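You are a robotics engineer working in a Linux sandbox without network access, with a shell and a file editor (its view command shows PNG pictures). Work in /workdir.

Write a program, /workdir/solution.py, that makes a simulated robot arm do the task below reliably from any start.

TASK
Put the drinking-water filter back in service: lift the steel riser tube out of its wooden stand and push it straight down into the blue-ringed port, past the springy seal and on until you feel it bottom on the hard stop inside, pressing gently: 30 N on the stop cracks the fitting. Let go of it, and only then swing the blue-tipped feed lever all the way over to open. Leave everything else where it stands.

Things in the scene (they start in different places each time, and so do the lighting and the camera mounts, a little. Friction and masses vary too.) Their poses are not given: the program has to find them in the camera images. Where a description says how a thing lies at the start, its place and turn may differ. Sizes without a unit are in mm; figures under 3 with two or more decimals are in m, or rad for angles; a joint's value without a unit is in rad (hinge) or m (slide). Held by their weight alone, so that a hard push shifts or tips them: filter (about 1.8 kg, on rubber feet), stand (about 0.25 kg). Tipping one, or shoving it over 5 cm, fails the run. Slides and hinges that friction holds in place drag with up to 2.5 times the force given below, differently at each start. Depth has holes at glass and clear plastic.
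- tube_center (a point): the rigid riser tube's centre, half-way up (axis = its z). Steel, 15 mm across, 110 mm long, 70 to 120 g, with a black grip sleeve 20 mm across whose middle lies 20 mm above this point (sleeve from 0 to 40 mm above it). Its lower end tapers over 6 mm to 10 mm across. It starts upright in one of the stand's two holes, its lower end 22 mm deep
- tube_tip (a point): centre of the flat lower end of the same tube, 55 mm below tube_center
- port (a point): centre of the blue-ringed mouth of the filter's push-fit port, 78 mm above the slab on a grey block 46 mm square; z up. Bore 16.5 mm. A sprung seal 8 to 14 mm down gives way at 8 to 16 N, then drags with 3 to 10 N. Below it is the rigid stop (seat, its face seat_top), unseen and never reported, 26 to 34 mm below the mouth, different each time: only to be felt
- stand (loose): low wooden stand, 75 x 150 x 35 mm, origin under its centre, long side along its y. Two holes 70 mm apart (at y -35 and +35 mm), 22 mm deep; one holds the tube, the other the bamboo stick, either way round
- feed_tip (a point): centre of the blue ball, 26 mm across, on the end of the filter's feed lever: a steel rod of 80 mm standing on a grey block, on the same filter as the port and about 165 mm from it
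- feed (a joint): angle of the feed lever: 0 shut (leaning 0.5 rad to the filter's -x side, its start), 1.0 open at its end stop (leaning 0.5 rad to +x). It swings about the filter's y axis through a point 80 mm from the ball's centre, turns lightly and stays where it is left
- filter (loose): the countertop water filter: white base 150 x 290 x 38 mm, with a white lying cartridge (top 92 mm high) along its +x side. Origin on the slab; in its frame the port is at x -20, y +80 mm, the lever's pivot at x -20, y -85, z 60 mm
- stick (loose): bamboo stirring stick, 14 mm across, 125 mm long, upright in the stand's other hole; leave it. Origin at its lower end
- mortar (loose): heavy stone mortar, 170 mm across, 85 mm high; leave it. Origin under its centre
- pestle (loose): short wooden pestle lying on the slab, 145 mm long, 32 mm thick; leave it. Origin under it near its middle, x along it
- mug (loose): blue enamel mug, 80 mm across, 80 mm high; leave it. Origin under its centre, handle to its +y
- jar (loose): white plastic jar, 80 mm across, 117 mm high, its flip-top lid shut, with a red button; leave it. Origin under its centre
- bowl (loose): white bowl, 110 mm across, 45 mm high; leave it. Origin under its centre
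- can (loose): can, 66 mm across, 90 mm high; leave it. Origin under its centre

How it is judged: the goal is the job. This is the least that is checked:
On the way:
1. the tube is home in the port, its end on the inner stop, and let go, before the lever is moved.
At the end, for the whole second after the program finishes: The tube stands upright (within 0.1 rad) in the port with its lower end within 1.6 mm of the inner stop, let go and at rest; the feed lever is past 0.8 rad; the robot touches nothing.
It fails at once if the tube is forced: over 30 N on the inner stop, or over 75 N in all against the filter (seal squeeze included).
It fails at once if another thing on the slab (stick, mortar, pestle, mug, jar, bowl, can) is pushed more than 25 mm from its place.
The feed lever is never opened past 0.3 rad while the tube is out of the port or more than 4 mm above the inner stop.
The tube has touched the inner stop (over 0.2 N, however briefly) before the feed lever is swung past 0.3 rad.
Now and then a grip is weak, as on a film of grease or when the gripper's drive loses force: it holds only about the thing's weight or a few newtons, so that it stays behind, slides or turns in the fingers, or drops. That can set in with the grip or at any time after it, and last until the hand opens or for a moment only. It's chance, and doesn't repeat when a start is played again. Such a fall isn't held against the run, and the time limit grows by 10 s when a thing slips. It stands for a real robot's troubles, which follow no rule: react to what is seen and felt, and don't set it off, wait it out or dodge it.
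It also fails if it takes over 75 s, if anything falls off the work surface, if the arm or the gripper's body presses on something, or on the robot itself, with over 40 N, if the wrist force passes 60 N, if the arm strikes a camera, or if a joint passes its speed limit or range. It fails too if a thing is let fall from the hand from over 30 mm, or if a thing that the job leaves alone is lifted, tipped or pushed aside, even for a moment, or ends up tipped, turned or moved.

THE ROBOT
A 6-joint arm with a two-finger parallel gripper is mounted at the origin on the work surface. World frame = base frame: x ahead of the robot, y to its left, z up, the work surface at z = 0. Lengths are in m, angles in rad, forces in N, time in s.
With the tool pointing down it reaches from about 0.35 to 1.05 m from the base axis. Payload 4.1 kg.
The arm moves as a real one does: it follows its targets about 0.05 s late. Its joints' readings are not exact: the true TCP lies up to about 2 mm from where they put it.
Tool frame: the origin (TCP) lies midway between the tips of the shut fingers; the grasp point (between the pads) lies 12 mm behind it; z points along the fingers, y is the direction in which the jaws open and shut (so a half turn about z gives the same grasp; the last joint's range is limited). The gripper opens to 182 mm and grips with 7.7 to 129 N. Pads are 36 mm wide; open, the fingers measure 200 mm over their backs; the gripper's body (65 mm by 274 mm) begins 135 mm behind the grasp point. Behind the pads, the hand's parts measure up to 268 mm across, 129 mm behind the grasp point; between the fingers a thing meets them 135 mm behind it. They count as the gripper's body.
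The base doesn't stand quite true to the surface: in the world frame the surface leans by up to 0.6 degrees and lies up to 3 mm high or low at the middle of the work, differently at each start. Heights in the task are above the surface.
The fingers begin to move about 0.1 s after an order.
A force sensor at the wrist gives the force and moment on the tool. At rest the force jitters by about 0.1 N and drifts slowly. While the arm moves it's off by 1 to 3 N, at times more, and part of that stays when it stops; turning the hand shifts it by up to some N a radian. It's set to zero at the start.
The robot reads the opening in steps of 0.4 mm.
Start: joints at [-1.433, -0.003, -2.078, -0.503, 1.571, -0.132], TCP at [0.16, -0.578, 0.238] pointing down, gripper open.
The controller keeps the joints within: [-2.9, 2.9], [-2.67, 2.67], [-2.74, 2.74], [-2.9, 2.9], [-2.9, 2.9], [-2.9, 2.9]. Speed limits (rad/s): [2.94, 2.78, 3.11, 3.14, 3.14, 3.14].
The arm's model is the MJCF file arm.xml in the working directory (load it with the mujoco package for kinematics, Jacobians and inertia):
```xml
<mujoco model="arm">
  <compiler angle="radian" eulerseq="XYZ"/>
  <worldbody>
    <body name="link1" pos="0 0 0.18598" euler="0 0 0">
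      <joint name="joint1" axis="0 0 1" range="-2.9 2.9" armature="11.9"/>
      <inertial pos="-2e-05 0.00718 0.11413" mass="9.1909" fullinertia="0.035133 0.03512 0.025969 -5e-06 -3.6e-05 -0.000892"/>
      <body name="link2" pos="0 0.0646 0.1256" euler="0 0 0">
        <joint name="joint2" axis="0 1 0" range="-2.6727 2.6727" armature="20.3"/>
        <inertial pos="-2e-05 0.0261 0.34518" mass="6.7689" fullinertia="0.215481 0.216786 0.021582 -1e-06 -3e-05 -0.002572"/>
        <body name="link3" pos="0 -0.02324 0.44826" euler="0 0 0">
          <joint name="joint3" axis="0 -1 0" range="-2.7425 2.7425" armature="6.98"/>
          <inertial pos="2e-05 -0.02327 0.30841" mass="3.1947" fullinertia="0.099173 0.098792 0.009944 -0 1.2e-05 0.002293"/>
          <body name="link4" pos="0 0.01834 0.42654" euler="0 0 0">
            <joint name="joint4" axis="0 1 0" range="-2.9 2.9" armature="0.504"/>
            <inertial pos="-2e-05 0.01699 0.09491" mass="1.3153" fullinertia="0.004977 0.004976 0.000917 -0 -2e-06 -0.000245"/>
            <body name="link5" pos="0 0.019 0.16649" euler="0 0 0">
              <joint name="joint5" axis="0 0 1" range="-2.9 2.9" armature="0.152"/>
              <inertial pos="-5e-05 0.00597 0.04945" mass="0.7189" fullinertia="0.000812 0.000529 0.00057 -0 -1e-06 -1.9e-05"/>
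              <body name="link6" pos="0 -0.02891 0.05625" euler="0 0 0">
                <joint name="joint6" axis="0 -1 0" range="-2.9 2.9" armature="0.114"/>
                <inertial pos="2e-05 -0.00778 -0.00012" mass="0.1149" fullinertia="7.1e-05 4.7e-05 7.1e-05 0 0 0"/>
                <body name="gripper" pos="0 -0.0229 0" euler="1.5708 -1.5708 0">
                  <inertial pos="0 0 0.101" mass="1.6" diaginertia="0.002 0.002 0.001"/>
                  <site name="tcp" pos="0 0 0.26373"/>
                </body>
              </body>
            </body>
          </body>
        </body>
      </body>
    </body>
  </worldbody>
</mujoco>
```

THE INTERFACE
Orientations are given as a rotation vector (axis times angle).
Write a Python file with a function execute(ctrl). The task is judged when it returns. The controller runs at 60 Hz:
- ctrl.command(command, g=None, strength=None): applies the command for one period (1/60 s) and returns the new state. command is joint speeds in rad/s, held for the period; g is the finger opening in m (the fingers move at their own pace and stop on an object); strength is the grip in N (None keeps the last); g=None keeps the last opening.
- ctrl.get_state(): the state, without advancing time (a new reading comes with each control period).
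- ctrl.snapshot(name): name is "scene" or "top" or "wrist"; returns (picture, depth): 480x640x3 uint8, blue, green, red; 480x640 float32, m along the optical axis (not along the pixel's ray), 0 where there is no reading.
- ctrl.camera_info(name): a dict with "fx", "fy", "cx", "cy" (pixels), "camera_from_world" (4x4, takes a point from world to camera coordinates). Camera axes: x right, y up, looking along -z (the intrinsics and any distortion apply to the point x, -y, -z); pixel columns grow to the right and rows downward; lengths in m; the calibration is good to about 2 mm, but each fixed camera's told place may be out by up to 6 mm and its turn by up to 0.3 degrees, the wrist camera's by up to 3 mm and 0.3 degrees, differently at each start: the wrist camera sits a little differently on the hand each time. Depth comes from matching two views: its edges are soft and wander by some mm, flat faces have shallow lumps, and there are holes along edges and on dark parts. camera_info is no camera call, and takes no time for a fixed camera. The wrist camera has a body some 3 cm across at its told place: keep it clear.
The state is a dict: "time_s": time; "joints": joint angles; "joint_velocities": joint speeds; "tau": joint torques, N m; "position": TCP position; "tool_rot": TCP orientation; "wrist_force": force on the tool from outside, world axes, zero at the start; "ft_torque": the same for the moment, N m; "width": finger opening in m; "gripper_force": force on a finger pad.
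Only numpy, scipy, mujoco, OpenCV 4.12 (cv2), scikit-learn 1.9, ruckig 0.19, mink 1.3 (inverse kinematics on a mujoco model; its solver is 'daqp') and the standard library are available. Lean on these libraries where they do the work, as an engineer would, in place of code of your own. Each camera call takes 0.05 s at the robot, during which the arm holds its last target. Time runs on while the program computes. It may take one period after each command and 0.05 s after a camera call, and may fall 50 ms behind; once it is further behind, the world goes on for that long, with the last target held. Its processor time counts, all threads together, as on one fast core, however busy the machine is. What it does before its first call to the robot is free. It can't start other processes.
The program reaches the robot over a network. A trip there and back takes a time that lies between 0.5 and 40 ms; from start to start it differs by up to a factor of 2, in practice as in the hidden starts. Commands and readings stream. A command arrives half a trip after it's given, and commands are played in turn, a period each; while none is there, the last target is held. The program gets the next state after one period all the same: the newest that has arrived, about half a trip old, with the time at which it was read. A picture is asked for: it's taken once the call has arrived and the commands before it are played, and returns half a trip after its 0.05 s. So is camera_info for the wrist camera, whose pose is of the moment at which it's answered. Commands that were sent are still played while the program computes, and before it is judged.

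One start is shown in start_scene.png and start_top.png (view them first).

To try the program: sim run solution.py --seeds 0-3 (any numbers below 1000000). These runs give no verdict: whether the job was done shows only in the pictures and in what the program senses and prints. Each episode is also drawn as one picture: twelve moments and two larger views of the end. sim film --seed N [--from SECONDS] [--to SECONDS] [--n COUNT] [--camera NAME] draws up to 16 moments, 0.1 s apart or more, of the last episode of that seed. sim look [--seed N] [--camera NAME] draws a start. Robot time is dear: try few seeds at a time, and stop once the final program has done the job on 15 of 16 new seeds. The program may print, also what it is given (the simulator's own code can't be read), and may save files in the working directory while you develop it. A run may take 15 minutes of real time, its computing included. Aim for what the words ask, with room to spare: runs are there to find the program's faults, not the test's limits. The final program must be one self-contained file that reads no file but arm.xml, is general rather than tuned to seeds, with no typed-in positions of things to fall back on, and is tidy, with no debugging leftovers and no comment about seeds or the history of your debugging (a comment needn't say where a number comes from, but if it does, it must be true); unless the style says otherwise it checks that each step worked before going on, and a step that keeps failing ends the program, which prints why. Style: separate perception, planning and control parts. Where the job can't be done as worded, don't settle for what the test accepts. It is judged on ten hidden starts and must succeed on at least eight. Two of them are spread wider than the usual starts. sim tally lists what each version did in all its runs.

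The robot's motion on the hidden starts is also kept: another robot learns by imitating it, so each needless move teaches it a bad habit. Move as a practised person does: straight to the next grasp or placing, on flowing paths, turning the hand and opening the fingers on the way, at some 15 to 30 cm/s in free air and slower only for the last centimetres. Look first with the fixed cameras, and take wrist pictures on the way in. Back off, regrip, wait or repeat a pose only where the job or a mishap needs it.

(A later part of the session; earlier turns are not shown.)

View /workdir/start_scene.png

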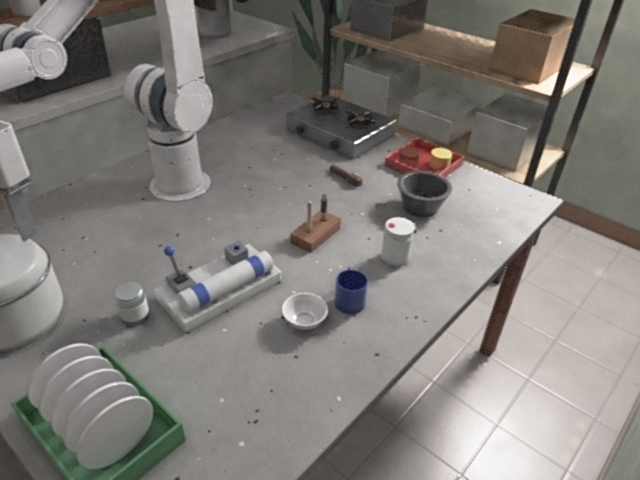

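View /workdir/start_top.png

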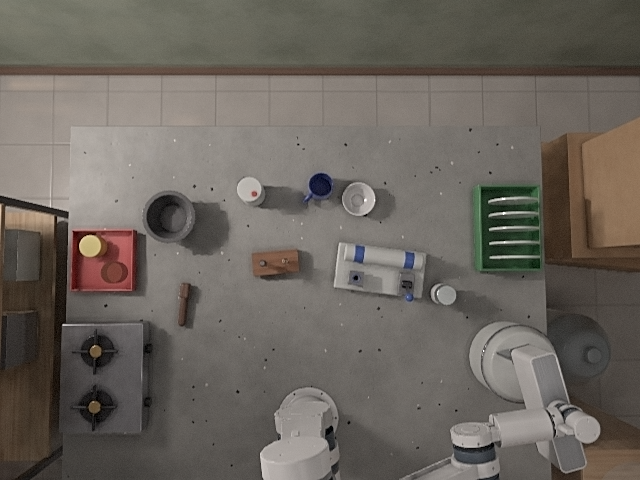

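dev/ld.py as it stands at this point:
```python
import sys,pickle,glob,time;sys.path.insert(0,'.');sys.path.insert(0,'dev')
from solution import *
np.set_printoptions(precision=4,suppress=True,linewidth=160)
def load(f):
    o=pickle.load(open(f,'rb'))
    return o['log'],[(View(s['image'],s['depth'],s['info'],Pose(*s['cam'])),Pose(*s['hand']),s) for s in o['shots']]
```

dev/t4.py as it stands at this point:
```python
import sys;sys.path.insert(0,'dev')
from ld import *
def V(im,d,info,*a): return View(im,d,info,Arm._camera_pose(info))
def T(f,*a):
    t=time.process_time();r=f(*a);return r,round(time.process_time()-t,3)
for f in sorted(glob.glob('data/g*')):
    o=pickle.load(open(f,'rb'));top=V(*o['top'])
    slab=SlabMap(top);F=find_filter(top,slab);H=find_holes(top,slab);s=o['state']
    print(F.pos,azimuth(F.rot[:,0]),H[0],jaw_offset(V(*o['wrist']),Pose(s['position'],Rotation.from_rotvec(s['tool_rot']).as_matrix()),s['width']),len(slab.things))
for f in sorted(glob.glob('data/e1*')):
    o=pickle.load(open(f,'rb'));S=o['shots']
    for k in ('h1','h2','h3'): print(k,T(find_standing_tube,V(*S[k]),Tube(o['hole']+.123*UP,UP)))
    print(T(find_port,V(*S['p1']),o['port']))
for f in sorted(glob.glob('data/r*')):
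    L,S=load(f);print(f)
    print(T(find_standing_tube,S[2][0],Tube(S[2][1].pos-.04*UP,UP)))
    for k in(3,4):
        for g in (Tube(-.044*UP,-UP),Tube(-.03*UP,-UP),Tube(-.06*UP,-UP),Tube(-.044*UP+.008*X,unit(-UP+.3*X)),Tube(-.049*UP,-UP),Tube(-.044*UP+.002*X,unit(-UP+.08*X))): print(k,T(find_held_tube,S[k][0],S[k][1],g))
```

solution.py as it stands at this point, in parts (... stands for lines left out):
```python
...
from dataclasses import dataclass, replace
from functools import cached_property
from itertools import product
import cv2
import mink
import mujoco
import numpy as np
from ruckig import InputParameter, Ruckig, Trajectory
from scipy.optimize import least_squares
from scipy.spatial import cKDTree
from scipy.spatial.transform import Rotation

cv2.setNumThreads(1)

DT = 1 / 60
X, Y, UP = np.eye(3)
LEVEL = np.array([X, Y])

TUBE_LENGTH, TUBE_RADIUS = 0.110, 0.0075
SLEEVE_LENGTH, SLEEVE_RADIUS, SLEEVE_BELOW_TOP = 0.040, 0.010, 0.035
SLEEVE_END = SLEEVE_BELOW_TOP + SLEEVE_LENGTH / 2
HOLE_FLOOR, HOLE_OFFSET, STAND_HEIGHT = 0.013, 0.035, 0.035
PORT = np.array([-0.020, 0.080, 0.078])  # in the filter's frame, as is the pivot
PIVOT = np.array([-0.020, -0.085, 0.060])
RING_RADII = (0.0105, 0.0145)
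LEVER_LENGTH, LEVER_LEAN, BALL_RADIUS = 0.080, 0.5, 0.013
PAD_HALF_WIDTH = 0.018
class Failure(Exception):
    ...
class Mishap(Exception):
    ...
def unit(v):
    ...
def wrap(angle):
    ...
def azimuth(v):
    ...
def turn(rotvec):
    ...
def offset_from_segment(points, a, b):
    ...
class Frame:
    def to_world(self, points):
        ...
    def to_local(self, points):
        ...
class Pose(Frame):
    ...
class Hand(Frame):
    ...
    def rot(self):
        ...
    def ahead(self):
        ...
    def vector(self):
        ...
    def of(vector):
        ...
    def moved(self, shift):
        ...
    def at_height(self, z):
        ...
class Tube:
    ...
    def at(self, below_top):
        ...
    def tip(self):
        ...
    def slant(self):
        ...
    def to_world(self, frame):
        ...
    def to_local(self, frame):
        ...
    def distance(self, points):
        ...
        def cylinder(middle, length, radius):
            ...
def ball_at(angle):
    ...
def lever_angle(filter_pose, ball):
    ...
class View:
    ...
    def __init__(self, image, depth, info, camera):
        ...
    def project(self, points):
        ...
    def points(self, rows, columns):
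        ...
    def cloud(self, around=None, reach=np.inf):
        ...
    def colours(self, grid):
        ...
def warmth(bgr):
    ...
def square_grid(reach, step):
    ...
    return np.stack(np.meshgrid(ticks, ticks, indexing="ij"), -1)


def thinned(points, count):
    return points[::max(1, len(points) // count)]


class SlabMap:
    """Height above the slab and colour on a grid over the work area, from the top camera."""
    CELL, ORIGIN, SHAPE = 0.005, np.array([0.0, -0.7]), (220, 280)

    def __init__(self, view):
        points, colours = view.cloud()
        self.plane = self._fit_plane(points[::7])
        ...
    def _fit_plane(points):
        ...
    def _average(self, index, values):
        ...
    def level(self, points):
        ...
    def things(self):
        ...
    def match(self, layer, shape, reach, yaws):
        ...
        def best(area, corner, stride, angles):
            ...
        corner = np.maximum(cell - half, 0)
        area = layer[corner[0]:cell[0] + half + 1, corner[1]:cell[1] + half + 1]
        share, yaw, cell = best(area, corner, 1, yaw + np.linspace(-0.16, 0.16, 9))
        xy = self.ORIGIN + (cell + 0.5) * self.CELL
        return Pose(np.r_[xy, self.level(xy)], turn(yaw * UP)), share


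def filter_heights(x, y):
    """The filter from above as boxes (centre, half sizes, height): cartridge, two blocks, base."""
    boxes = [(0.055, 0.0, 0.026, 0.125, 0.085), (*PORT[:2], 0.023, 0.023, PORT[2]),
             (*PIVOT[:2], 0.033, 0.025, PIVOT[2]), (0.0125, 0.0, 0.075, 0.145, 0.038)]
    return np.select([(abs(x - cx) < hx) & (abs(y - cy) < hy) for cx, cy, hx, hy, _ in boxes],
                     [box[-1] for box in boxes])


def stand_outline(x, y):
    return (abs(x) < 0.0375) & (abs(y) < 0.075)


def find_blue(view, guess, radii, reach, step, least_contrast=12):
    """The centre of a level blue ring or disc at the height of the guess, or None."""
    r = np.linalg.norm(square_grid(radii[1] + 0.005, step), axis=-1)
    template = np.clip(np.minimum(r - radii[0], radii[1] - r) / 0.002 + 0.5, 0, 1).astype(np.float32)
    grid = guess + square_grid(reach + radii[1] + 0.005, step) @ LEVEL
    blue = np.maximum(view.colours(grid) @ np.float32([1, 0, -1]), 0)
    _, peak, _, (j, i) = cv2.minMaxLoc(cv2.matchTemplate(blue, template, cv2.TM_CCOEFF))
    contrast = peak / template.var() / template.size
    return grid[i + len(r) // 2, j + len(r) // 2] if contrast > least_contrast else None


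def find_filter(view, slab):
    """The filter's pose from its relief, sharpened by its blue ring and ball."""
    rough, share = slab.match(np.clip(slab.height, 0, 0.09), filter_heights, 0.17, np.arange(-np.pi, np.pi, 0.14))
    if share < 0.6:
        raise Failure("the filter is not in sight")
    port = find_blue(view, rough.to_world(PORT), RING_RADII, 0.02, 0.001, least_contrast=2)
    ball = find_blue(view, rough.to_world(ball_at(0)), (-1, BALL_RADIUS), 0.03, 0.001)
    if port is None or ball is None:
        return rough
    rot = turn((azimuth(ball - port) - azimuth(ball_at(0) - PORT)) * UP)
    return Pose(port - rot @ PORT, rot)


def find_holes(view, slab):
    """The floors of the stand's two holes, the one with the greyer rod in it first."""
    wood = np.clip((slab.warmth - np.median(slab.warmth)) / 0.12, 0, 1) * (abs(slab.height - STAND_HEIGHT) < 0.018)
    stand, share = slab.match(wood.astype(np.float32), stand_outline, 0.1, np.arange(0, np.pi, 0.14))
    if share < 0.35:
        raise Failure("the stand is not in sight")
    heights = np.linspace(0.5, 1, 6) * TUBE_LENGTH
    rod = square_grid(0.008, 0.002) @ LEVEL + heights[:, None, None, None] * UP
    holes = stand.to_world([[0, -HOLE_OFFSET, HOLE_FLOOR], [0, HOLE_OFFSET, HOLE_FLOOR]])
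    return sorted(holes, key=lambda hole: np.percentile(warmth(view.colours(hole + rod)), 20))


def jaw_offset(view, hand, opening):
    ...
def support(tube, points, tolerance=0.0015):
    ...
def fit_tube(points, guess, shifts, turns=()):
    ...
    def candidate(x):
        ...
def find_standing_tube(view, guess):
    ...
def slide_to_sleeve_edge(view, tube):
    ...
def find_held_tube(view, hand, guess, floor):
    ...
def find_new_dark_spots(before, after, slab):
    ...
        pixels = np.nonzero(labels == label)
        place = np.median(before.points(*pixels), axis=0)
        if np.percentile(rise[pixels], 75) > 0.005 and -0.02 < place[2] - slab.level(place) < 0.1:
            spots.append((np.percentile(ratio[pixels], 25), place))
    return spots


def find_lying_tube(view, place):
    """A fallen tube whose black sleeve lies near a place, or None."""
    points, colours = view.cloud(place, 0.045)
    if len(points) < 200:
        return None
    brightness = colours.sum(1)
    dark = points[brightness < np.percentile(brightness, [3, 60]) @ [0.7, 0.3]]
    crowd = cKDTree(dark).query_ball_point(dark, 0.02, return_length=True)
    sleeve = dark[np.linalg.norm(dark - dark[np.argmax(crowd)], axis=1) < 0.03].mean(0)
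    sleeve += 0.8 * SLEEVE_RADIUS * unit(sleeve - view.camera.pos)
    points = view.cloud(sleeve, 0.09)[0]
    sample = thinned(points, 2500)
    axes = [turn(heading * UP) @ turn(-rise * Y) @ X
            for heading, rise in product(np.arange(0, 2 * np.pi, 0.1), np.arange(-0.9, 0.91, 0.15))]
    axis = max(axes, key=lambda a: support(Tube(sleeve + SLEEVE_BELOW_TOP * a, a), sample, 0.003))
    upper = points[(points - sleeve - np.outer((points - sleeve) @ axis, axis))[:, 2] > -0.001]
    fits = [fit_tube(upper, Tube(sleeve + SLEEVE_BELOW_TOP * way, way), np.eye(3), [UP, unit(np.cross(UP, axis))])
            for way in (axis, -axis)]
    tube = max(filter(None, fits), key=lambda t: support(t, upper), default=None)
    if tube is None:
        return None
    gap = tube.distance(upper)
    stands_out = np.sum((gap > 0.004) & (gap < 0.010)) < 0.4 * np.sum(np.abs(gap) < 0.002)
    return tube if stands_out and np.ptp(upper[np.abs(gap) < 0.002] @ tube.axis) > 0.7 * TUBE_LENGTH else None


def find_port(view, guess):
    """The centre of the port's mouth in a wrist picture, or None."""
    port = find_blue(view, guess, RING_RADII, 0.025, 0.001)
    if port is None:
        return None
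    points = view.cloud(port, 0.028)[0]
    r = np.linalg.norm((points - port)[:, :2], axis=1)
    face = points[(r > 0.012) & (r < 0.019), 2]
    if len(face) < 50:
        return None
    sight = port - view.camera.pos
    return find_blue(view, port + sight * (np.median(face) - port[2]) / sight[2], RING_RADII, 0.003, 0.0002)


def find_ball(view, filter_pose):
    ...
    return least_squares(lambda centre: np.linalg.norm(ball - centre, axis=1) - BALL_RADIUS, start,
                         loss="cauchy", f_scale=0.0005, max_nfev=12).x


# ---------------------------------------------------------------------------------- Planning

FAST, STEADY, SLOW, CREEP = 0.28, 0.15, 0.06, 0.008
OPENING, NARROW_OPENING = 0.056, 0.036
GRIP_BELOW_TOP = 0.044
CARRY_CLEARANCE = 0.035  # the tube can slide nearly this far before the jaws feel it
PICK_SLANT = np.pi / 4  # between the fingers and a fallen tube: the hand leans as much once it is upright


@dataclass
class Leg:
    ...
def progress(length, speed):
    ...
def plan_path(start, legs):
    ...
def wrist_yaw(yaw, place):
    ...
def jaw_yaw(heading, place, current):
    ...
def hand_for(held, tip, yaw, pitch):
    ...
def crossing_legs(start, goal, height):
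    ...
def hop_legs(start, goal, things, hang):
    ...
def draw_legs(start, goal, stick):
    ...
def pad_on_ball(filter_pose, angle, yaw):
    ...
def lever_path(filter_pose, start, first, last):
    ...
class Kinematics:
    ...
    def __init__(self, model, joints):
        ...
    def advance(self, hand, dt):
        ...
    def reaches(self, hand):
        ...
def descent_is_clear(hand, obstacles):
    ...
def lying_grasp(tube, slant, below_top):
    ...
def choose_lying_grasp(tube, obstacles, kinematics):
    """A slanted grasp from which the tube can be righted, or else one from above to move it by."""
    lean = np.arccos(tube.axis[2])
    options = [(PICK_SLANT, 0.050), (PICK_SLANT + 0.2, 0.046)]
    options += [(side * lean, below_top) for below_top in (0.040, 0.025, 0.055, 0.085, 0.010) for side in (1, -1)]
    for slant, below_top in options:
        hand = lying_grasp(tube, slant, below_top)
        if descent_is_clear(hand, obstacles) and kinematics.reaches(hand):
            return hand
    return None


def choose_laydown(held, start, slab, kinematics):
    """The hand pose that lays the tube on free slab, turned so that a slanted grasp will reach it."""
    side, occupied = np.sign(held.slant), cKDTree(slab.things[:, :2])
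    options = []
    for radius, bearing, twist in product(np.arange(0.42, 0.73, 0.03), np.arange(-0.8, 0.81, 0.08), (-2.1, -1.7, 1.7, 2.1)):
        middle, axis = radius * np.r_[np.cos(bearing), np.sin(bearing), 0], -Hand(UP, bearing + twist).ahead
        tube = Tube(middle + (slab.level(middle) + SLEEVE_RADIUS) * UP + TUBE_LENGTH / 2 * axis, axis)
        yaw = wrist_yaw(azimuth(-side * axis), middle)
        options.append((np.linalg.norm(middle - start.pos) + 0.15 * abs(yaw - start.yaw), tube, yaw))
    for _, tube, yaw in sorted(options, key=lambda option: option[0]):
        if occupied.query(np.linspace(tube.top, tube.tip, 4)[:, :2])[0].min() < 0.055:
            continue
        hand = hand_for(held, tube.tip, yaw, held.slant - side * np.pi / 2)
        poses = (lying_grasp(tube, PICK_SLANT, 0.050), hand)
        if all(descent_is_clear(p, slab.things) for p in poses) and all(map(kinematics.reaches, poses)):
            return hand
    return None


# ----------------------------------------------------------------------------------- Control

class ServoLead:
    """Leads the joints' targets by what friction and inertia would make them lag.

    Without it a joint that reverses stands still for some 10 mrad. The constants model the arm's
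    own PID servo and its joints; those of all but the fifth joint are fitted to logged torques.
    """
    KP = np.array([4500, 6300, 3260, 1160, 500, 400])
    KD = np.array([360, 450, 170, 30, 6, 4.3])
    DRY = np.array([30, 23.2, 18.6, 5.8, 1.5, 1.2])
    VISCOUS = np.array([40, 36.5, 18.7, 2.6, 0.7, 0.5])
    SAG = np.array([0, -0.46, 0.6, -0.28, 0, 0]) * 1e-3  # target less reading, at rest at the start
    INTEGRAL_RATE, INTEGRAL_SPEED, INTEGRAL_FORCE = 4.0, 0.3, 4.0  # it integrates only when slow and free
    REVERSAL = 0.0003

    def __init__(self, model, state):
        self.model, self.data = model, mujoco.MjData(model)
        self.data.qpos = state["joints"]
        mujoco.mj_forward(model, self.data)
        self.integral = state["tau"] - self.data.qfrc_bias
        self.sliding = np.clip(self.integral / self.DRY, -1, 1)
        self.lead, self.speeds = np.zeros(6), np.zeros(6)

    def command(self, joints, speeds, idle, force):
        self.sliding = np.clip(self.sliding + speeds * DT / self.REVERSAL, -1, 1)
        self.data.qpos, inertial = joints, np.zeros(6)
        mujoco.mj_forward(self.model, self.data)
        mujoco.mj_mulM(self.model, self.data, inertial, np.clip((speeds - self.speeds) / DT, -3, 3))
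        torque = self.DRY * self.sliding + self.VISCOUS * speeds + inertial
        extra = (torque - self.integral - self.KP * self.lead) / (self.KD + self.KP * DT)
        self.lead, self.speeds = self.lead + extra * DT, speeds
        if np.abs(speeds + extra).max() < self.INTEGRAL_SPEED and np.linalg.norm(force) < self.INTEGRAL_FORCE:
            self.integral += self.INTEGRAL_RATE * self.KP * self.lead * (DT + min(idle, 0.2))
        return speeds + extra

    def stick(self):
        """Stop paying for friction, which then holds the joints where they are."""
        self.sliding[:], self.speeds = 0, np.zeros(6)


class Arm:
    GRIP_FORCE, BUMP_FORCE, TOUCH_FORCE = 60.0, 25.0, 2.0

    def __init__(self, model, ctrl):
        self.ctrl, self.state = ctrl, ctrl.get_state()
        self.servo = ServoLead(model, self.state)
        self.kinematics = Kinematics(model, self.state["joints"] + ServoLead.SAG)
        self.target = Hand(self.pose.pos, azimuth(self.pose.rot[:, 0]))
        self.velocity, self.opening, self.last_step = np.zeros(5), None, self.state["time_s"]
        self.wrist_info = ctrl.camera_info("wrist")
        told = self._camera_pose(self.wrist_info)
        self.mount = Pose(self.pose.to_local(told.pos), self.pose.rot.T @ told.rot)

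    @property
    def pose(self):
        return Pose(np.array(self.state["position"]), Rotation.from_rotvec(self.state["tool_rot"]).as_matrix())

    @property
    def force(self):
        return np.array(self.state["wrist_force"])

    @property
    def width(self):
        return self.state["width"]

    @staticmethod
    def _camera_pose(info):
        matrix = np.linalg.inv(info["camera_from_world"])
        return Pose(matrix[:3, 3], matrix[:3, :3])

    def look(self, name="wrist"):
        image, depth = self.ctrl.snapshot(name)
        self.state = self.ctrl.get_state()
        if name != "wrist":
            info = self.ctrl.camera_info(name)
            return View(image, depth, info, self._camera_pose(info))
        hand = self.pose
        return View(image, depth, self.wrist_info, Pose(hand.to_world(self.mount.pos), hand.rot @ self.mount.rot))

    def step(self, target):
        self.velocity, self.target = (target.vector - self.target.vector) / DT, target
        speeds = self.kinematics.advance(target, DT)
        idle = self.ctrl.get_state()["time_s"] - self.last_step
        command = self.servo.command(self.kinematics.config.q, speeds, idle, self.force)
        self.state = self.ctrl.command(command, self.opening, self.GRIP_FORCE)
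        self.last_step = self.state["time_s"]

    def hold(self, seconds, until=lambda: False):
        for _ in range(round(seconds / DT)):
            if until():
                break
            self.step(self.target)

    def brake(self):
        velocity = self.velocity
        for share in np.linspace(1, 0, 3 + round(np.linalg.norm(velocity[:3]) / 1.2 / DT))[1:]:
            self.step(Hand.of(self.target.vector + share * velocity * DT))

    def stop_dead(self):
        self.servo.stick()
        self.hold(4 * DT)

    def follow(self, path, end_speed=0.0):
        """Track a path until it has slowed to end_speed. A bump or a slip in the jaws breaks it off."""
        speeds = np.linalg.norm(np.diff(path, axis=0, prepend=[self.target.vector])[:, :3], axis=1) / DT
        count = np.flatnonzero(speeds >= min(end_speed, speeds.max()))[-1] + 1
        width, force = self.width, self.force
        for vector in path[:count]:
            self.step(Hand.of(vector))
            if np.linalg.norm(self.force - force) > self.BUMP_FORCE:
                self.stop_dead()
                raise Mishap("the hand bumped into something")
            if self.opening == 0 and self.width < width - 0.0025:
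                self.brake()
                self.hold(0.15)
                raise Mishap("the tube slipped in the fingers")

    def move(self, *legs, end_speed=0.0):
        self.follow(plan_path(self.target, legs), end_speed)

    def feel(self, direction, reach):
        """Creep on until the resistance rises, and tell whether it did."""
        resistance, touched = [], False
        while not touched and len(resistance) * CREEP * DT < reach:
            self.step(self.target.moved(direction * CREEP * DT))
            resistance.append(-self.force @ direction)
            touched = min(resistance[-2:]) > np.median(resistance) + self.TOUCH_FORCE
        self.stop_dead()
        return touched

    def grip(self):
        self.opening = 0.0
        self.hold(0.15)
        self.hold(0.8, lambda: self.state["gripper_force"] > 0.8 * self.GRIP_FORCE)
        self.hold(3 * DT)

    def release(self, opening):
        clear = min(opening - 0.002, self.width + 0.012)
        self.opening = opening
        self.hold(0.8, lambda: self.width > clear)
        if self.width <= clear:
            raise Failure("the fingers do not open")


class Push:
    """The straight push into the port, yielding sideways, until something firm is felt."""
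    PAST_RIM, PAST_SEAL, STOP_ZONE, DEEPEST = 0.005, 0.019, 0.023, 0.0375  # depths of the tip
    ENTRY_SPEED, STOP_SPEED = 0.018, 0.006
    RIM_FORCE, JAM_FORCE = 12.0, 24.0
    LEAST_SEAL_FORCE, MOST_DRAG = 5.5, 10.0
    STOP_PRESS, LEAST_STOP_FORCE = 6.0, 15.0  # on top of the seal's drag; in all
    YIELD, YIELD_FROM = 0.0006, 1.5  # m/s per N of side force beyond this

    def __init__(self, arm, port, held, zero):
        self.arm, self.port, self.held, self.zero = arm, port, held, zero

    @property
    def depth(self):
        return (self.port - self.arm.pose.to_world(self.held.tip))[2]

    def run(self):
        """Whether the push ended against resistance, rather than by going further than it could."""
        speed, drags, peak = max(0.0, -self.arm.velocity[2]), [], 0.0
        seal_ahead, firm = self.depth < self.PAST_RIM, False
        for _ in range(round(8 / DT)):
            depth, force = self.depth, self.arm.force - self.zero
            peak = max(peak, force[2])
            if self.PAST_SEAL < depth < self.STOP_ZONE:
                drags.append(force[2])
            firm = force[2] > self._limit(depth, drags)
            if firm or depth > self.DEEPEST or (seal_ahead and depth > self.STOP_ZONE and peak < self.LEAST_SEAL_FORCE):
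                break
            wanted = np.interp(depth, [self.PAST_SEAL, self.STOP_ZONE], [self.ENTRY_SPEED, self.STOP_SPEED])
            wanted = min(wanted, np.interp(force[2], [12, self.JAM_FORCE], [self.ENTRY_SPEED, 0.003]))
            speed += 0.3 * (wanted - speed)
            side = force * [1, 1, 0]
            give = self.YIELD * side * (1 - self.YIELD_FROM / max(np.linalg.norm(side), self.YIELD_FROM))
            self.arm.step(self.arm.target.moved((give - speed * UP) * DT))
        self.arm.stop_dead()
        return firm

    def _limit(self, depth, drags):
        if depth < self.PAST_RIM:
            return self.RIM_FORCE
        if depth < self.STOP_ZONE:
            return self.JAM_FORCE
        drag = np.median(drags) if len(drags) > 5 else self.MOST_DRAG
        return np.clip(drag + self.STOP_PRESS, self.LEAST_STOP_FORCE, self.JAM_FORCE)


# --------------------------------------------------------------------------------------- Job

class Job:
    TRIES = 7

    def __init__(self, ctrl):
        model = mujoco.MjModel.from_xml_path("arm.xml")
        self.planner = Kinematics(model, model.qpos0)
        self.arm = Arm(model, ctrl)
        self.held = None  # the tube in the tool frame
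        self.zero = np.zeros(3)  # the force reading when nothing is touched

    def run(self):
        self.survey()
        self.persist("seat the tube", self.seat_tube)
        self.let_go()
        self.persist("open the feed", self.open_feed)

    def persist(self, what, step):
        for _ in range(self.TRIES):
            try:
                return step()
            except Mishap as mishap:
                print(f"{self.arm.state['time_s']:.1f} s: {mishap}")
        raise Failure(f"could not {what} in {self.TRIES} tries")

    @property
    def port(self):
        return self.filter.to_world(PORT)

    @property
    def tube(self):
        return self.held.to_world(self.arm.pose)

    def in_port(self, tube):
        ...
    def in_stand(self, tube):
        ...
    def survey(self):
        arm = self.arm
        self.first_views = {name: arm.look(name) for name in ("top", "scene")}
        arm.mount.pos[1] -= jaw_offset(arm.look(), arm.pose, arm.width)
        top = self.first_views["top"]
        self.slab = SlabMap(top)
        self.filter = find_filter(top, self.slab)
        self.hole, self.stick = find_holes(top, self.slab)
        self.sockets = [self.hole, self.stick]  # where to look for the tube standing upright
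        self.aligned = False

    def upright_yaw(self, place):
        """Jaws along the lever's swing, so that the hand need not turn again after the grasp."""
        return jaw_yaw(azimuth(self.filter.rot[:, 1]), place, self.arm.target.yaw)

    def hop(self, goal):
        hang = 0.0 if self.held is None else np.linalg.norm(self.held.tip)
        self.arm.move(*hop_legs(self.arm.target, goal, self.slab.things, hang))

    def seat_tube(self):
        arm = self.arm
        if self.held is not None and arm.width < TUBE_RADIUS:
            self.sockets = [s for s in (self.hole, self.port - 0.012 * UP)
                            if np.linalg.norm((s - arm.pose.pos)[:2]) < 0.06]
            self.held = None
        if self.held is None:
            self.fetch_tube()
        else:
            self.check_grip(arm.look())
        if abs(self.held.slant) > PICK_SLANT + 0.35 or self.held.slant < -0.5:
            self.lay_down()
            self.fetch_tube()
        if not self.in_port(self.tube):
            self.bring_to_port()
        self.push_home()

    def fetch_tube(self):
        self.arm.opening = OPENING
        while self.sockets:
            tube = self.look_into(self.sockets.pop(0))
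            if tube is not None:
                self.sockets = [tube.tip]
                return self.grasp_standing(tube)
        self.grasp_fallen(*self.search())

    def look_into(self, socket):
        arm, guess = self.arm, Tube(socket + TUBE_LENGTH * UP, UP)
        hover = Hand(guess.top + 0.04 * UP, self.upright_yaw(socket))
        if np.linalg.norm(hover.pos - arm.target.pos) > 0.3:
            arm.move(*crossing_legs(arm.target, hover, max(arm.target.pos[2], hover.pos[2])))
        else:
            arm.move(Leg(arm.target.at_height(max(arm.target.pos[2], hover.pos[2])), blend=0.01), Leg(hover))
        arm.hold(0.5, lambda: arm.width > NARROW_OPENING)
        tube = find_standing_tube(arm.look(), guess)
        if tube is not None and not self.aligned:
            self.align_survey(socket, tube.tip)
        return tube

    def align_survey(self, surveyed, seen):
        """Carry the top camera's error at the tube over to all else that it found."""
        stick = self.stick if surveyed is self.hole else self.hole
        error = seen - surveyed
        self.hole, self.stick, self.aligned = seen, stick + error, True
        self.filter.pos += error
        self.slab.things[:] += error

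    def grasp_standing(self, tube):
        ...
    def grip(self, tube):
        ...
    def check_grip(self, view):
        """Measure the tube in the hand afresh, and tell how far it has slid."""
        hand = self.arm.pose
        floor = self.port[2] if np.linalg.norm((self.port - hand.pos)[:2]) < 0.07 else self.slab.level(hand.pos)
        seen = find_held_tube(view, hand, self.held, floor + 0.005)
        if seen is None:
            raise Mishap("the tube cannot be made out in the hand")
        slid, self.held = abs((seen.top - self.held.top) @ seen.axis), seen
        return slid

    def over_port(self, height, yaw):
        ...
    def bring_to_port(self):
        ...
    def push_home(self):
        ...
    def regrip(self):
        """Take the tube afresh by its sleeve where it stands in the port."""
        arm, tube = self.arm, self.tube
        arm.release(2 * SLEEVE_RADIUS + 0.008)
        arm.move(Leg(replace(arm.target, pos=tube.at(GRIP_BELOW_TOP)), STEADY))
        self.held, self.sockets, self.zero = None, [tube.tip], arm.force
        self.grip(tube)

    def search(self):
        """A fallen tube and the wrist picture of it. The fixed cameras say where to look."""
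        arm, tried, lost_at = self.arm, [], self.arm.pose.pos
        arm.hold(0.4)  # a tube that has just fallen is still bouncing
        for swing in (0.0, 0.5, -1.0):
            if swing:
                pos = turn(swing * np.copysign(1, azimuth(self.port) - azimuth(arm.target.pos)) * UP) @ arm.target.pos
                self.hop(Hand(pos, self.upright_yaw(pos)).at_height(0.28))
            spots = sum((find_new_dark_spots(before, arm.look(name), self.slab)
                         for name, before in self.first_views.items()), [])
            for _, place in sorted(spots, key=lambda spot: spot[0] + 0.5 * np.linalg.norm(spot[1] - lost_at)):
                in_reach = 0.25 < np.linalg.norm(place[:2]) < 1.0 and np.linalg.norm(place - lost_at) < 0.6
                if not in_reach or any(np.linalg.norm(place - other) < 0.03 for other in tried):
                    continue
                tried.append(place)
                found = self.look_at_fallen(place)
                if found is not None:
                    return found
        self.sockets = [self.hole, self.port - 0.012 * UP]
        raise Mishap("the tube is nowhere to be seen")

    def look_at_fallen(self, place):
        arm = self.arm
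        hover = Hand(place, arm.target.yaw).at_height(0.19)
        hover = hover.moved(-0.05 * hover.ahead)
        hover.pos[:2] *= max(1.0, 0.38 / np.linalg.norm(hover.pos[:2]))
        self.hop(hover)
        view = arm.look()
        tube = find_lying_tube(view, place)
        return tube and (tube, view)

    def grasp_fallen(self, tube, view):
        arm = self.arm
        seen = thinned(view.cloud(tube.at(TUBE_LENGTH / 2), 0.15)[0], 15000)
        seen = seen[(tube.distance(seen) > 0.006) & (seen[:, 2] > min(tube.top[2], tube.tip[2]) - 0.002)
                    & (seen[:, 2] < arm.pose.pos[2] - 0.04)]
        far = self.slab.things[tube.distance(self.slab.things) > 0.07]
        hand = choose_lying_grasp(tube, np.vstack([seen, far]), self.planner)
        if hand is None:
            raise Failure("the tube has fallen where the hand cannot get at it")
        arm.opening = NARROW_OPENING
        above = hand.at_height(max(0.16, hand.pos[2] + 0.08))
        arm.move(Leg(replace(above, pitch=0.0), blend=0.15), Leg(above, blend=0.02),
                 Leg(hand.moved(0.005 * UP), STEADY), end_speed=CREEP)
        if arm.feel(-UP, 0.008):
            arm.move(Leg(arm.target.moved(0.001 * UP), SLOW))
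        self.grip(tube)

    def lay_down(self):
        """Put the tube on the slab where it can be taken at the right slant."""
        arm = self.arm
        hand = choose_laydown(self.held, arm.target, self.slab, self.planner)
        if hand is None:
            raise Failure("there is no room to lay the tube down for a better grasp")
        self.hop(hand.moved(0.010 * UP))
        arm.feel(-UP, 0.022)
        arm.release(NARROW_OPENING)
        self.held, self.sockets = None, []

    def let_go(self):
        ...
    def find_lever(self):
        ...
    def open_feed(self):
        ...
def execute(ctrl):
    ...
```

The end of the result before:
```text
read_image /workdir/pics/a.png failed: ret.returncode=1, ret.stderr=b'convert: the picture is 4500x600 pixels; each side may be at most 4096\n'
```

```bash
cd /workdir; python - <<'E'
s=open('solution.py').read()
def between(a,b,new):
    global s
    i=s.index(a);j=s.index(b,i);s=s[:i]+new+s[j:]
def rep(a,b):
    global s
    assert s.count(a)==1,(s.count(a),a);s=s.replace(a,b)
between("class SlabMap:","def filter_heights",'''class Raster:
    """A level grid on which point clouds are gathered and shapes are sought."""

    def __init__(self, low, high, cell):
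        self.low, self.cell = np.asarray(low), cell
        self.shape = tuple(np.round((high - self.low) / cell).astype(int))

    def place(self, cells):
        return self.low + (cells + 0.5) * self.cell

    def average(self, points, values):
        """The mean value in each cell; an empty cell takes that of its neighbours."""
        cells = np.floor((points[:, :2] - self.low) / self.cell).astype(int)
        inside = ((cells >= 0) & (cells < self.shape)).all(1)
        index = np.ravel_multi_index(cells[inside].T, self.shape)
        total, count = (np.bincount(index, weights, np.prod(self.shape)).reshape(self.shape).astype(np.float32)
                        for weights in (values[inside], None))
        nearby = cv2.blur(total, (5, 5)) / np.maximum(cv2.blur(count, (5, 5)), 1e-3)
        return np.where(count > 0, total / np.maximum(count, 1), nearby)

    def match(self, layer, shape, reach, yaw_range):
        """The place and yaw at which shape(x, y) best fits a layer, and the share of it found there."""
        def best(area, corner, stride, yaws):
            grid, fits = square_grid(reach, stride * self.cell), []
            for yaw in yaws:
                x, y = np.moveaxis(grid @ turn(yaw * UP)[:2, :2], -1, 0)
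                template = cv2.blur(shape(x, y).astype(np.float32), (3, 3))
                _, peak, _, (j, i) = cv2.minMaxLoc(cv2.matchTemplate(area, template, cv2.TM_CCOEFF))
                cell = corner + stride * (np.array([i, j]) + len(grid) // 2)
                fits.append((peak / template.std(), cell, yaw, peak / template.var() / template.size))
            return max(fits, key=lambda fit: fit[0])[1:]

        layer = layer.astype(np.float32)
        cell, yaw, _ = best(cv2.blur(layer, (3, 3))[::2, ::2], 0, 2, np.arange(0, yaw_range, 0.14))
        half = round(reach / self.cell) + 4
        corner = np.maximum(cell - half, 0)
        area = layer[corner[0]:cell[0] + half + 1, corner[1]:cell[1] + half + 1]
        cell, yaw, share = best(area, corner, 1, yaw + np.linspace(-0.16, 0.16, 9))
        return self.place(cell), yaw, share


class SlabMap(Raster):
    """The slab's plane, and heights above it and colours over the work area, from the top camera."""

    def __init__(self, view):
        super().__init__([0.0, -0.7], [1.1, 0.7], 0.005)
        points, colours = view.cloud()
        self.plane = self._fit_plane(points[::7])
        heights = points[:, 2] - self.level(points)
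        low = (heights > -0.03) & (heights < 0.25)
        self.height = self.average(points[low], heights[low])
        self.warmth = self.average(points[low], warmth(colours[low]))
        cells = np.argwhere(cv2.blur(self.height, (3, 3)) > 0.018)
        self.things = self.on_slab(self.place(cells)) + np.outer(self.height[tuple(cells.T)], UP)

    @staticmethod
    def _fit_plane(points):
        p = points[(np.abs(points - 0.55 * X) < [0.35, 0.5, 0.03]).all(1)]
        for _ in range(3):
            design = np.c_[p[:, :2], np.ones(len(p))]
            plane = np.linalg.lstsq(design, p[:, 2], rcond=None)[0]
            error = design @ plane - p[:, 2]
            p = p[np.abs(error) < 2.5 * error.std()]
        return plane

    def level(self, points):
        return points[..., :2] @ self.plane[:2] + self.plane[2]

    def on_slab(self, xy):
        return xy @ LEVEL + np.multiply.outer(self.level(xy), UP)

    def shift(self, error):
        self.things += error
        self.plane[2] += error[2]


''')
rep('''    rough, share = slab.match(np.clip(slab.height, 0, 0.09), filter_heights, 0.17, np.arange(-np.pi, np.pi, 0.14))
    if share < 0.6:
        raise Failure("the filter is not in sight")
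''','''    xy, yaw, share = slab.match(np.clip(slab.height, 0, 0.09), filter_heights, 0.17, 2 * np.pi)
    if share < 0.6:
        raise Failure("the filter is not in sight")
    rough = Pose(slab.on_slab(xy), turn(yaw * UP))
''')
rep('''    stand, share = slab.match(wood.astype(np.float32), stand_outline, 0.1, np.arange(0, np.pi, 0.14))
    if share < 0.35:
        raise Failure("the stand is not in sight")
''','''    xy, yaw, share = slab.match(wood, stand_outline, 0.1, np.pi)
    if share < 0.35:
        raise Failure("the stand is not in sight")
    stand = Pose(slab.on_slab(xy), turn(yaw * UP))
''')
rep("def find_blue(",'''def tube_outline(x, y):
    return (abs(x) < TUBE_LENGTH / 2) & (abs(y) < TUBE_RADIUS)


def find_blue(''')
between("def find_lying_tube","def find_port",'''def find_lying_tube(view, place):
    """A fallen tube near a place, found as a narrow ridge of the right length; or None."""
    points = view.cloud(place, 0.13)[0]
    if len(points) < 1000:
        return None
    raster = Raster(place[:2] - 0.14, place[:2] + 0.14, 0.002)
    relief = raster.average(points, points[:, 2])
    ridges = cv2.morphologyEx(relief, cv2.MORPH_TOPHAT, cv2.getStructuringElement(cv2.MORPH_ELLIPSE, (15, 15)))
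    xy, yaw, share = raster.match(np.clip(ridges / 0.008 - 0.5, 0, 1), tube_outline, 0.07, np.pi)
    line = Pose(xy @ LEVEL, turn(yaw * UP))
    crest = line.to_local(points)
    crest = thinned(crest[(np.abs(crest[:, :2]) < [0.048, 0.003]).all(1)], 100)
    if share < 0.4 or len(crest) < 30:
        return None
    slope, height = siegelslopes(crest[:, 2], crest[:, 0])
    middle, axis = line.to_world((height - TUBE_RADIUS) * UP), line.rot @ unit(X + slope * UP)
    upper = points[(points - middle - np.outer((points - middle) @ axis, axis))[:, 2] > -0.001]
    brightness = np.log(view.colours(middle + np.outer(np.linspace(-0.035, 0.035, 15), axis) + 0.008 * UP).sum(1) + 30)
    darker_end = np.mean(brightness[:6]) - np.mean(brightness[-6:])
    fits = [(fit_tube(upper, Tube(middle + way * axis * TUBE_LENGTH / 2, way * axis), np.eye(3), [UP, line.rot[:, 1]]), way)
            for way in (1, -1)]
    print([(t and round(support(t, upper)), way) for t, way in fits], darker_end, share)
    tube = max(fits, key=lambda fit: support(fit[0], upper) * np.exp(0.3 * fit[1] * darker_end) if fit[0] else 0)[0]
    if tube is None:
        return None
    gap = tube.distance(upper)
    return tube if np.sum((gap > 0.004) & (gap < 0.010)) < 0.4 * np.sum(np.abs(gap) < 0.002) else None


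''')
rep("from scipy.spatial.transform import Rotation\n","from scipy.spatial.transform import Rotation\nfrom scipy.stats import siegelslopes\n")
rep("        self.slab.things[:] += error\n","        self.slab.shift(error)\n")
rep("0.056, 0.036","0.056, 0.032")
rep('''for below_top in (0.040, 0.025, 0.055, 0.085, 0.010) for side in (1, -1)]''','''for below_top in stations for side in (1, -1)]''')
rep('''    options = [(PICK_SLANT, 0.050),''','''    stations = sorted(np.arange(0, TUBE_LENGTH, 0.008), key=lambda below_top: abs(below_top - SLEEVE_BELOW_TOP))
    options = [(PICK_SLANT, 0.050),''')
rep('''                 Leg(hand.moved(0.005 * UP), STEADY), end_speed=CREEP)
        if arm.feel(-UP, 0.008):''','''                 Leg(hand.moved(0.011 * UP), STEADY), end_speed=CREEP)
        if arm.feel(-UP, 0.013):''')
# holding checks
rep('''        width, force = self.width, self.force
''','''        force = self.force
''')
rep('''            if self.opening == 0 and self.width < width - 0.0025:
                self.brake()
                self.hold(0.15)
                raise Mishap("the tube slipped in the fingers")
''','''            self.mind_grip()
''')
rep('''    def follow(self, path''','''    def mind_grip(self):
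        """Halt if the jaws have closed further since they took hold."""
        if self.opening == 0 and self.width < self.grip_width - 0.0025:
            self.brake()
            self.hold(0.2)
            self.grip_width = self.width
            raise Mishap("the tube slipped in the fingers")

    def follow(self, path''')
rep('''        self.hold(3 * DT)

''','''        self.hold(3 * DT)
        self.grip_width = self.width

''')
rep('''        self.velocity, self.opening, self.last_step = np.zeros(5), None, self.state["time_s"]
''','''        self.velocity, self.last_step = np.zeros(5), self.state["time_s"]
        self.opening = self.grip_width = self.width
''')
rep('''            self.arm.step(self.arm.target.moved((give - speed * UP) * DT))
''','''            self.arm.step(self.arm.target.moved((give - speed * UP) * DT))
            self.arm.mind_grip()
''')
rep('''        hand = self.arm.pose
        floor =''','''        self.arm.mind_grip()
        hand = self.arm.pose
        floor =''')
between("    def seat_tube(self):","    def look_into",'''    def seat_tube(self):
        arm = self.arm
        if self.held is not None and arm.width < TUBE_RADIUS:
            self.held, self.lost_at = None, arm.pose.pos
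            self.sockets = [s for s in self.all_sockets if np.linalg.norm((s - self.lost_at)[:2]) < 0.06]
        if self.held is None:
            self.fetch_tube()
        else:
            self.check_grip(arm.look())
        if not -0.5 < self.held.slant < PICK_SLANT + 0.35:
            self.lay_down()
            self.grasp_fallen(*(self.look_at_fallen(self.lost_at) or self.search()))
            if not 0 < self.held.slant < PICK_SLANT + 0.35:
                raise Mishap("the tube cannot be righted from this grasp")
        if not self.in_port(self.tube):
            self.bring_to_port()
        self.push_home()

    def fetch_tube(self):
        self.arm.opening = OPENING
        while self.sockets:
            tube = self.look_into(self.sockets.pop(0))
            if tube is not None:
                self.sockets = [tube.tip]
                return self.grasp_standing(tube)
        return self.grasp_fallen(*self.search())

''')
rep('''    @property
    def tube(self):''','''    @property
    def all_sockets(self):
        """Where the tip of a tube that has stayed upright can be."""
        return [self.hole, self.port - 0.012 * UP]

    @property
    def tube(self):''')
rep('''        self.aligned = False
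''','''        self.lost_at, self.aligned = self.hole, False
''')
between("    def search(self):","    def look_at_fallen",'''    def search(self):
        """A fallen tube and a wrist picture of it. The fixed cameras say where to look."""
        arm, tried = self.arm, []
        arm.hold(0.6)  # a tube that has just fallen is still bouncing
        for aside in (0.0, -0.45, 0.45):
            if aside:  # the arm may be hiding it
                pos = turn(aside * UP) @ self.lost_at
                self.hop(Hand(pos, self.upright_yaw(pos)).at_height(0.28))
            spots = [spot for name, before in self.first_views.items()
                     for spot in find_new_dark_spots(before, arm.look(name), self.slab)
                     if 0.25 < np.linalg.norm(spot[1][:2]) < 1.0 and np.linalg.norm(spot[1] - self.lost_at) < 0.5
                     and all(np.linalg.norm(spot[1] - other) > 0.02 for other in tried)]
            if spots:
                tried.append(min(spots, key=lambda spot: spot[0] + 0.5 * np.linalg.norm(spot[1] - self.lost_at))[1])
                found = self.look_at_fallen(tried[-1])
                if found:
                    return found
        self.sockets = self.all_sockets
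        raise Mishap("the tube is nowhere to be seen")

''')
rep('''        arm.release(NARROW_OPENING)
        self.held, self.sockets = None, []
''','''        self.lost_at, self.held, self.sockets = self.tube.at(SLEEVE_BELOW_TOP), None, []
        arm.release(NARROW_OPENING)
''')
rep('''        arm = self.arm
        hover = Hand(place, arm.target.yaw).at_height(0.19)
        hover = hover.moved(-0.05 * hover.ahead)
''','''        arm = self.arm
        hover = Hand(place, arm.target.yaw).at_height(0.19)
        hover = hover.moved(-0.07 * hover.ahead)
''')
rep('''Tube(middle + (slab.level(middle) + SLEEVE_RADIUS) * UP + TUBE_LENGTH / 2 * axis, axis)''','''Tube(slab.on_slab(middle[:2]) + SLEEVE_RADIUS * UP + TUBE_LENGTH / 2 * axis, axis)''')
rep("TRIES = 7","TRIES = 6")
open('solution.py','w').write(s)
E
cat > dev/v14.py <<'E'
import sys;sys.path.insert(0,'dev')
from ld import *
K=Kinematics(mujoco.MjModel.from_xml_path('arm.xml'),np.zeros(6))
for f in sys.argv[1:]:
    L,S=load(f);slab=SlabMap(S[0][0]);spots=[];print(f)
    for v,h,s in S[3:]:
        if s['name']!='wrist': spots+=find_new_dark_spots(S[0 if s['name']=='top' else 1][0],v,slab)
        elif spots and s['state']['width']>.03 and h.pos[2]>.185:
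            p=min((p for _,p in spots[::-1]),key=lambda p:round(np.linalg.norm((p-h.pos-.05*h.rot[:,0])[:2]),3))
            t=time.process_time();r=find_lying_tube(v,p);print('  ',round(s['state']['time_s'],1),p,r,round(time.process_time()-t,2))
            if r:
                seen=thinned(v.cloud(r.at(.055),.15)[0],15000);seen=seen[(r.distance(seen)>.006)&(seen[:,2]>min(r.top[2],r.tip[2])-.002)&(seen[:,2]<h.pos[2]-.04)]
                t=time.process_time();g=choose_lying_grasp(r,np.vstack([seen,slab.things[r.distance(slab.things)>.07]]),K);print('      grasp',g and g.vector,round(time.process_time()-t,2))
E
OMP_NUM_THREADS=1 python dev/v14.py data/r22*.pkl data/r219791168.pkl data/r2196*.pkl;  OMP_NUM_THREADS=1 python dev/t4.py 2>&1 | head -8
```

```text
data/r220034269.pkl
[(605, 1), (809, -1)] -0.4445324 0.9518185
   9.1 [ 0.6352  0.0887 -0.0067] Tube(top=array([0.7045, 0.0331, 0.0109]), axis=array([ 0.4052, -0.914 ,  0.0194])) 0.07
      grasp [0.6915 0.0624 0.0003 1.9881 0.    ] 0.01
[(561, 1), (784, -1)] -0.5669508 0.9099573
   14.0 [ 0.697   0.0801 -0.0041] Tube(top=array([0.7031, 0.0329, 0.0107]), axis=array([ 0.387 , -0.922 ,  0.0128])) 0.05
      grasp [0.6938 0.0551 0.0004 1.9682 0.    ] 0.01
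[(705, 1), (945, -1)] -0.5050454 1.0056002
   21.1 [0.6546 0.1406 0.0014] Tube(top=array([0.7055, 0.0334, 0.0114]), axis=array([ 0.413 , -0.9106,  0.0142])) 0.05
      grasp [0.6922 0.0625 0.0009 1.9966 0.    ] 0.01
[(243, 1), (251, -1)] 0.35187244 0.4961121
   24.2 [ 0.6455  0.0831 -0.0007] None 0.05
[(603, 1), (860, -1)] -0.4897356 0.93058425
   26.3 [ 0.6949  0.0835 -0.0046] Tube(top=array([0.7036, 0.0332, 0.0104]), axis=array([ 0.3946, -0.9188,  0.0065])) 0.05
      grasp [0.691  0.0626 0.0002 1.9765 0.    ] 0.01
[(651, 1), (862, -1)] -0.48867893 0.9859663
   27.3 [0.656  0.1394 0.0013] Tube(top=array([0.7042, 0.0329, 0.0112]), axis=array([ 0.3961, -0.9181,  0.0119])) 0.06
      grasp [0.6916 0.0623 0.0008 1.9781 0.    ] 0.01
[(212, 1), (200, -1)] 0.33561325 0.40920764
   38.6 [ 0.6455  0.0831 -0.0007] None 0.04
[(577, 1), (755, -1)] -0.55302906 0.92155683
   40.7 [ 0.6947  0.0836 -0.0047] Tube(top=array([0.7035, 0.0328, 0.0104]), axis=array([ 0.3932, -0.9195,  0.0049])) 0.05
      grasp [0.6909 0.0622 0.0002 1.9749 0.    ] 0.01
data/r220053314.pkl
[(695, 1), (1021, -1)] -0.70886517 0.9129299
   9.4 [0.6532 0.018  0.0422] Tube(top=array([ 0.6878, -0.0043,  0.049 ]), axis=array([ 0.986 , -0.1665, -0.0017])) 0.06
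      grasp [ 0.5931  0.0117  0.0391 -0.1673  0.    ] 0.02
data/r220155966.pkl
[(653, 1), (833, -1)] -0.77420044 0.9483225
   16.9 [ 0.5792 -0.155   0.0353] Tube(top=array([ 0.5713, -0.189 ,  0.0444]), axis=array([-0.3223, -0.9466,  0.0046])) 0.04
      grasp [ 0.5945 -0.1208  0.0341  1.2426  0.    ] 0.02
[(578, 1), (801, -1)] -0.8218994 1.0382625
   27.1 [ 0.6058 -0.041  -0.0115] Tube(top=array([ 0.6073, -0.0601,  0.0051]), axis=array([ 0.1253, -0.9921,  0.008 ])) 0.05
      grasp [ 0.6011 -0.0105  0.0074  1.6964 -0.7774] 0.0
[(485, 1), (804, -1)] -0.8084626 1.0308429
   28.1 [ 0.5513  0.0005 -0.0045] Tube(top=array([ 0.6075, -0.0587,  0.0055]), axis=array([ 0.1371, -0.9905,  0.0091])) 0.04
      grasp [ 0.6031 -0.027  -0.0048  1.7083  0.    ] 0.0
[(374, 1), (None, -1)] 1.0254807 0.60623455
   29.4 [ 0.5251 -0.1642  0.062 ] None 0.05
[(565, 1), (809, -1)] -0.78501797 1.0283096
   33.4 [ 0.5832 -0.0181 -0.0012] Tube(top=array([ 0.6055, -0.0599,  0.0061]), axis=array([ 0.115 , -0.9932,  0.0191])) 0.06
      grasp [ 0.6019 -0.0281 -0.0045  1.6861  0.    ] 0.0
[(None, 1), (305, -1)] 0.77098894 0.55539626
   40.4 [ 0.5792 -0.155   0.0353] None 0.05
[(527, 1), (817, -1)] -0.84089756 1.0350494
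   42.1 [ 0.5928 -0.0306 -0.0111] Tube(top=array([ 0.6054, -0.0601,  0.0057]), axis=array([ 0.1122, -0.9936,  0.015 ])) 0.05
      grasp [ 0.6002 -0.0144  0.0047  1.6833 -0.5704] 0.0
data/r219791168.pkl
[(539, 1), (724, -1)] -0.7151809 1.0056672
   8.6 [0.543  0.0502 0.0033] Tube(top=array([0.5516, 0.0248, 0.0143]), axis=array([ 0.3336, -0.9427,  0.0037])) 0.05
      grasp [ 0.535   0.0719  0.0168  1.9109 -0.7817] 0.0
   19.4 [0.543  0.0502 0.0033] None 0.02
[(519, 1), (737, -1)] -0.6905956 1.0185531
   21.6 [0.5424 0.0573 0.0057] Tube(top=array([0.5508, 0.0267, 0.0143]), axis=array([ 0.326 , -0.9454,  0.0011])) 0.05
      grasp [ 0.5345  0.074   0.017   1.9029 -0.7843] 0.0
data/r219604112.pkl
[(553, 1), (776, -1)] -0.7635689 1.0182724
   12.7 [0.4541 0.1077 0.0007] Tube(top=array([0.4639, 0.0704, 0.0152]), axis=array([ 0.3719, -0.9282,  0.0053])) 0.06
      grasp [ 0.4453  0.1168  0.0176  1.9519 -0.7801] 0.0
data/r219610906.pkl
   11.0 [0.5377 0.1068 0.0043] None 0.0
[(596, 1), (836, -1)] -0.700243 1.0131127
   16.1 [0.5544 0.0883 0.0027] Tube(top=array([0.5712, 0.0585, 0.0109]), axis=array([ 0.5806, -0.8142,  0.0024])) 0.06
      grasp [ 0.5445  0.096   0.0107  2.1902 -0.583 ] 0.01
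[ 0.4958 -0.2646 -0.0018] -0.2870923048832424 [0.4177 0.3364 0.0147] 0.000746890190045639 9513
[ 0.602  -0.0995  0.0018] -0.24473009764367923 [0.4081 0.287  0.0166] 0.00046879829326097744 9547
[ 0.5845 -0.1788  0.0025] 0.2815899686026493 [0.3972 0.2239 0.0196] -0.002269442212194245 9326
[ 0.5018 -0.2153 -0.0056] 0.05439753614342391 [0.4666 0.1213 0.0068] -0.0001688531822659073 9637
[ 0.6532 -0.1455  0.0055] -0.24213692141490936 [0.4663 0.2015 0.0194] -0.00020509082349375735 9265
[ 0.6259 -0.1606  0.0013] -0.1307869108630635 [0.3505 0.31   0.0186] 0.0007749305596398692 9466
[ 0.5688 -0.1054  0.0017] -0.07934752792068854 [0.6329 0.206  0.0145] 0.0005005936257027263 9505
[ 0.5565 -0.2275 -0.0005] -0.16318530717958613 [0.4972 0.2689 0.0162] -0.0006605498297097626 9638
```

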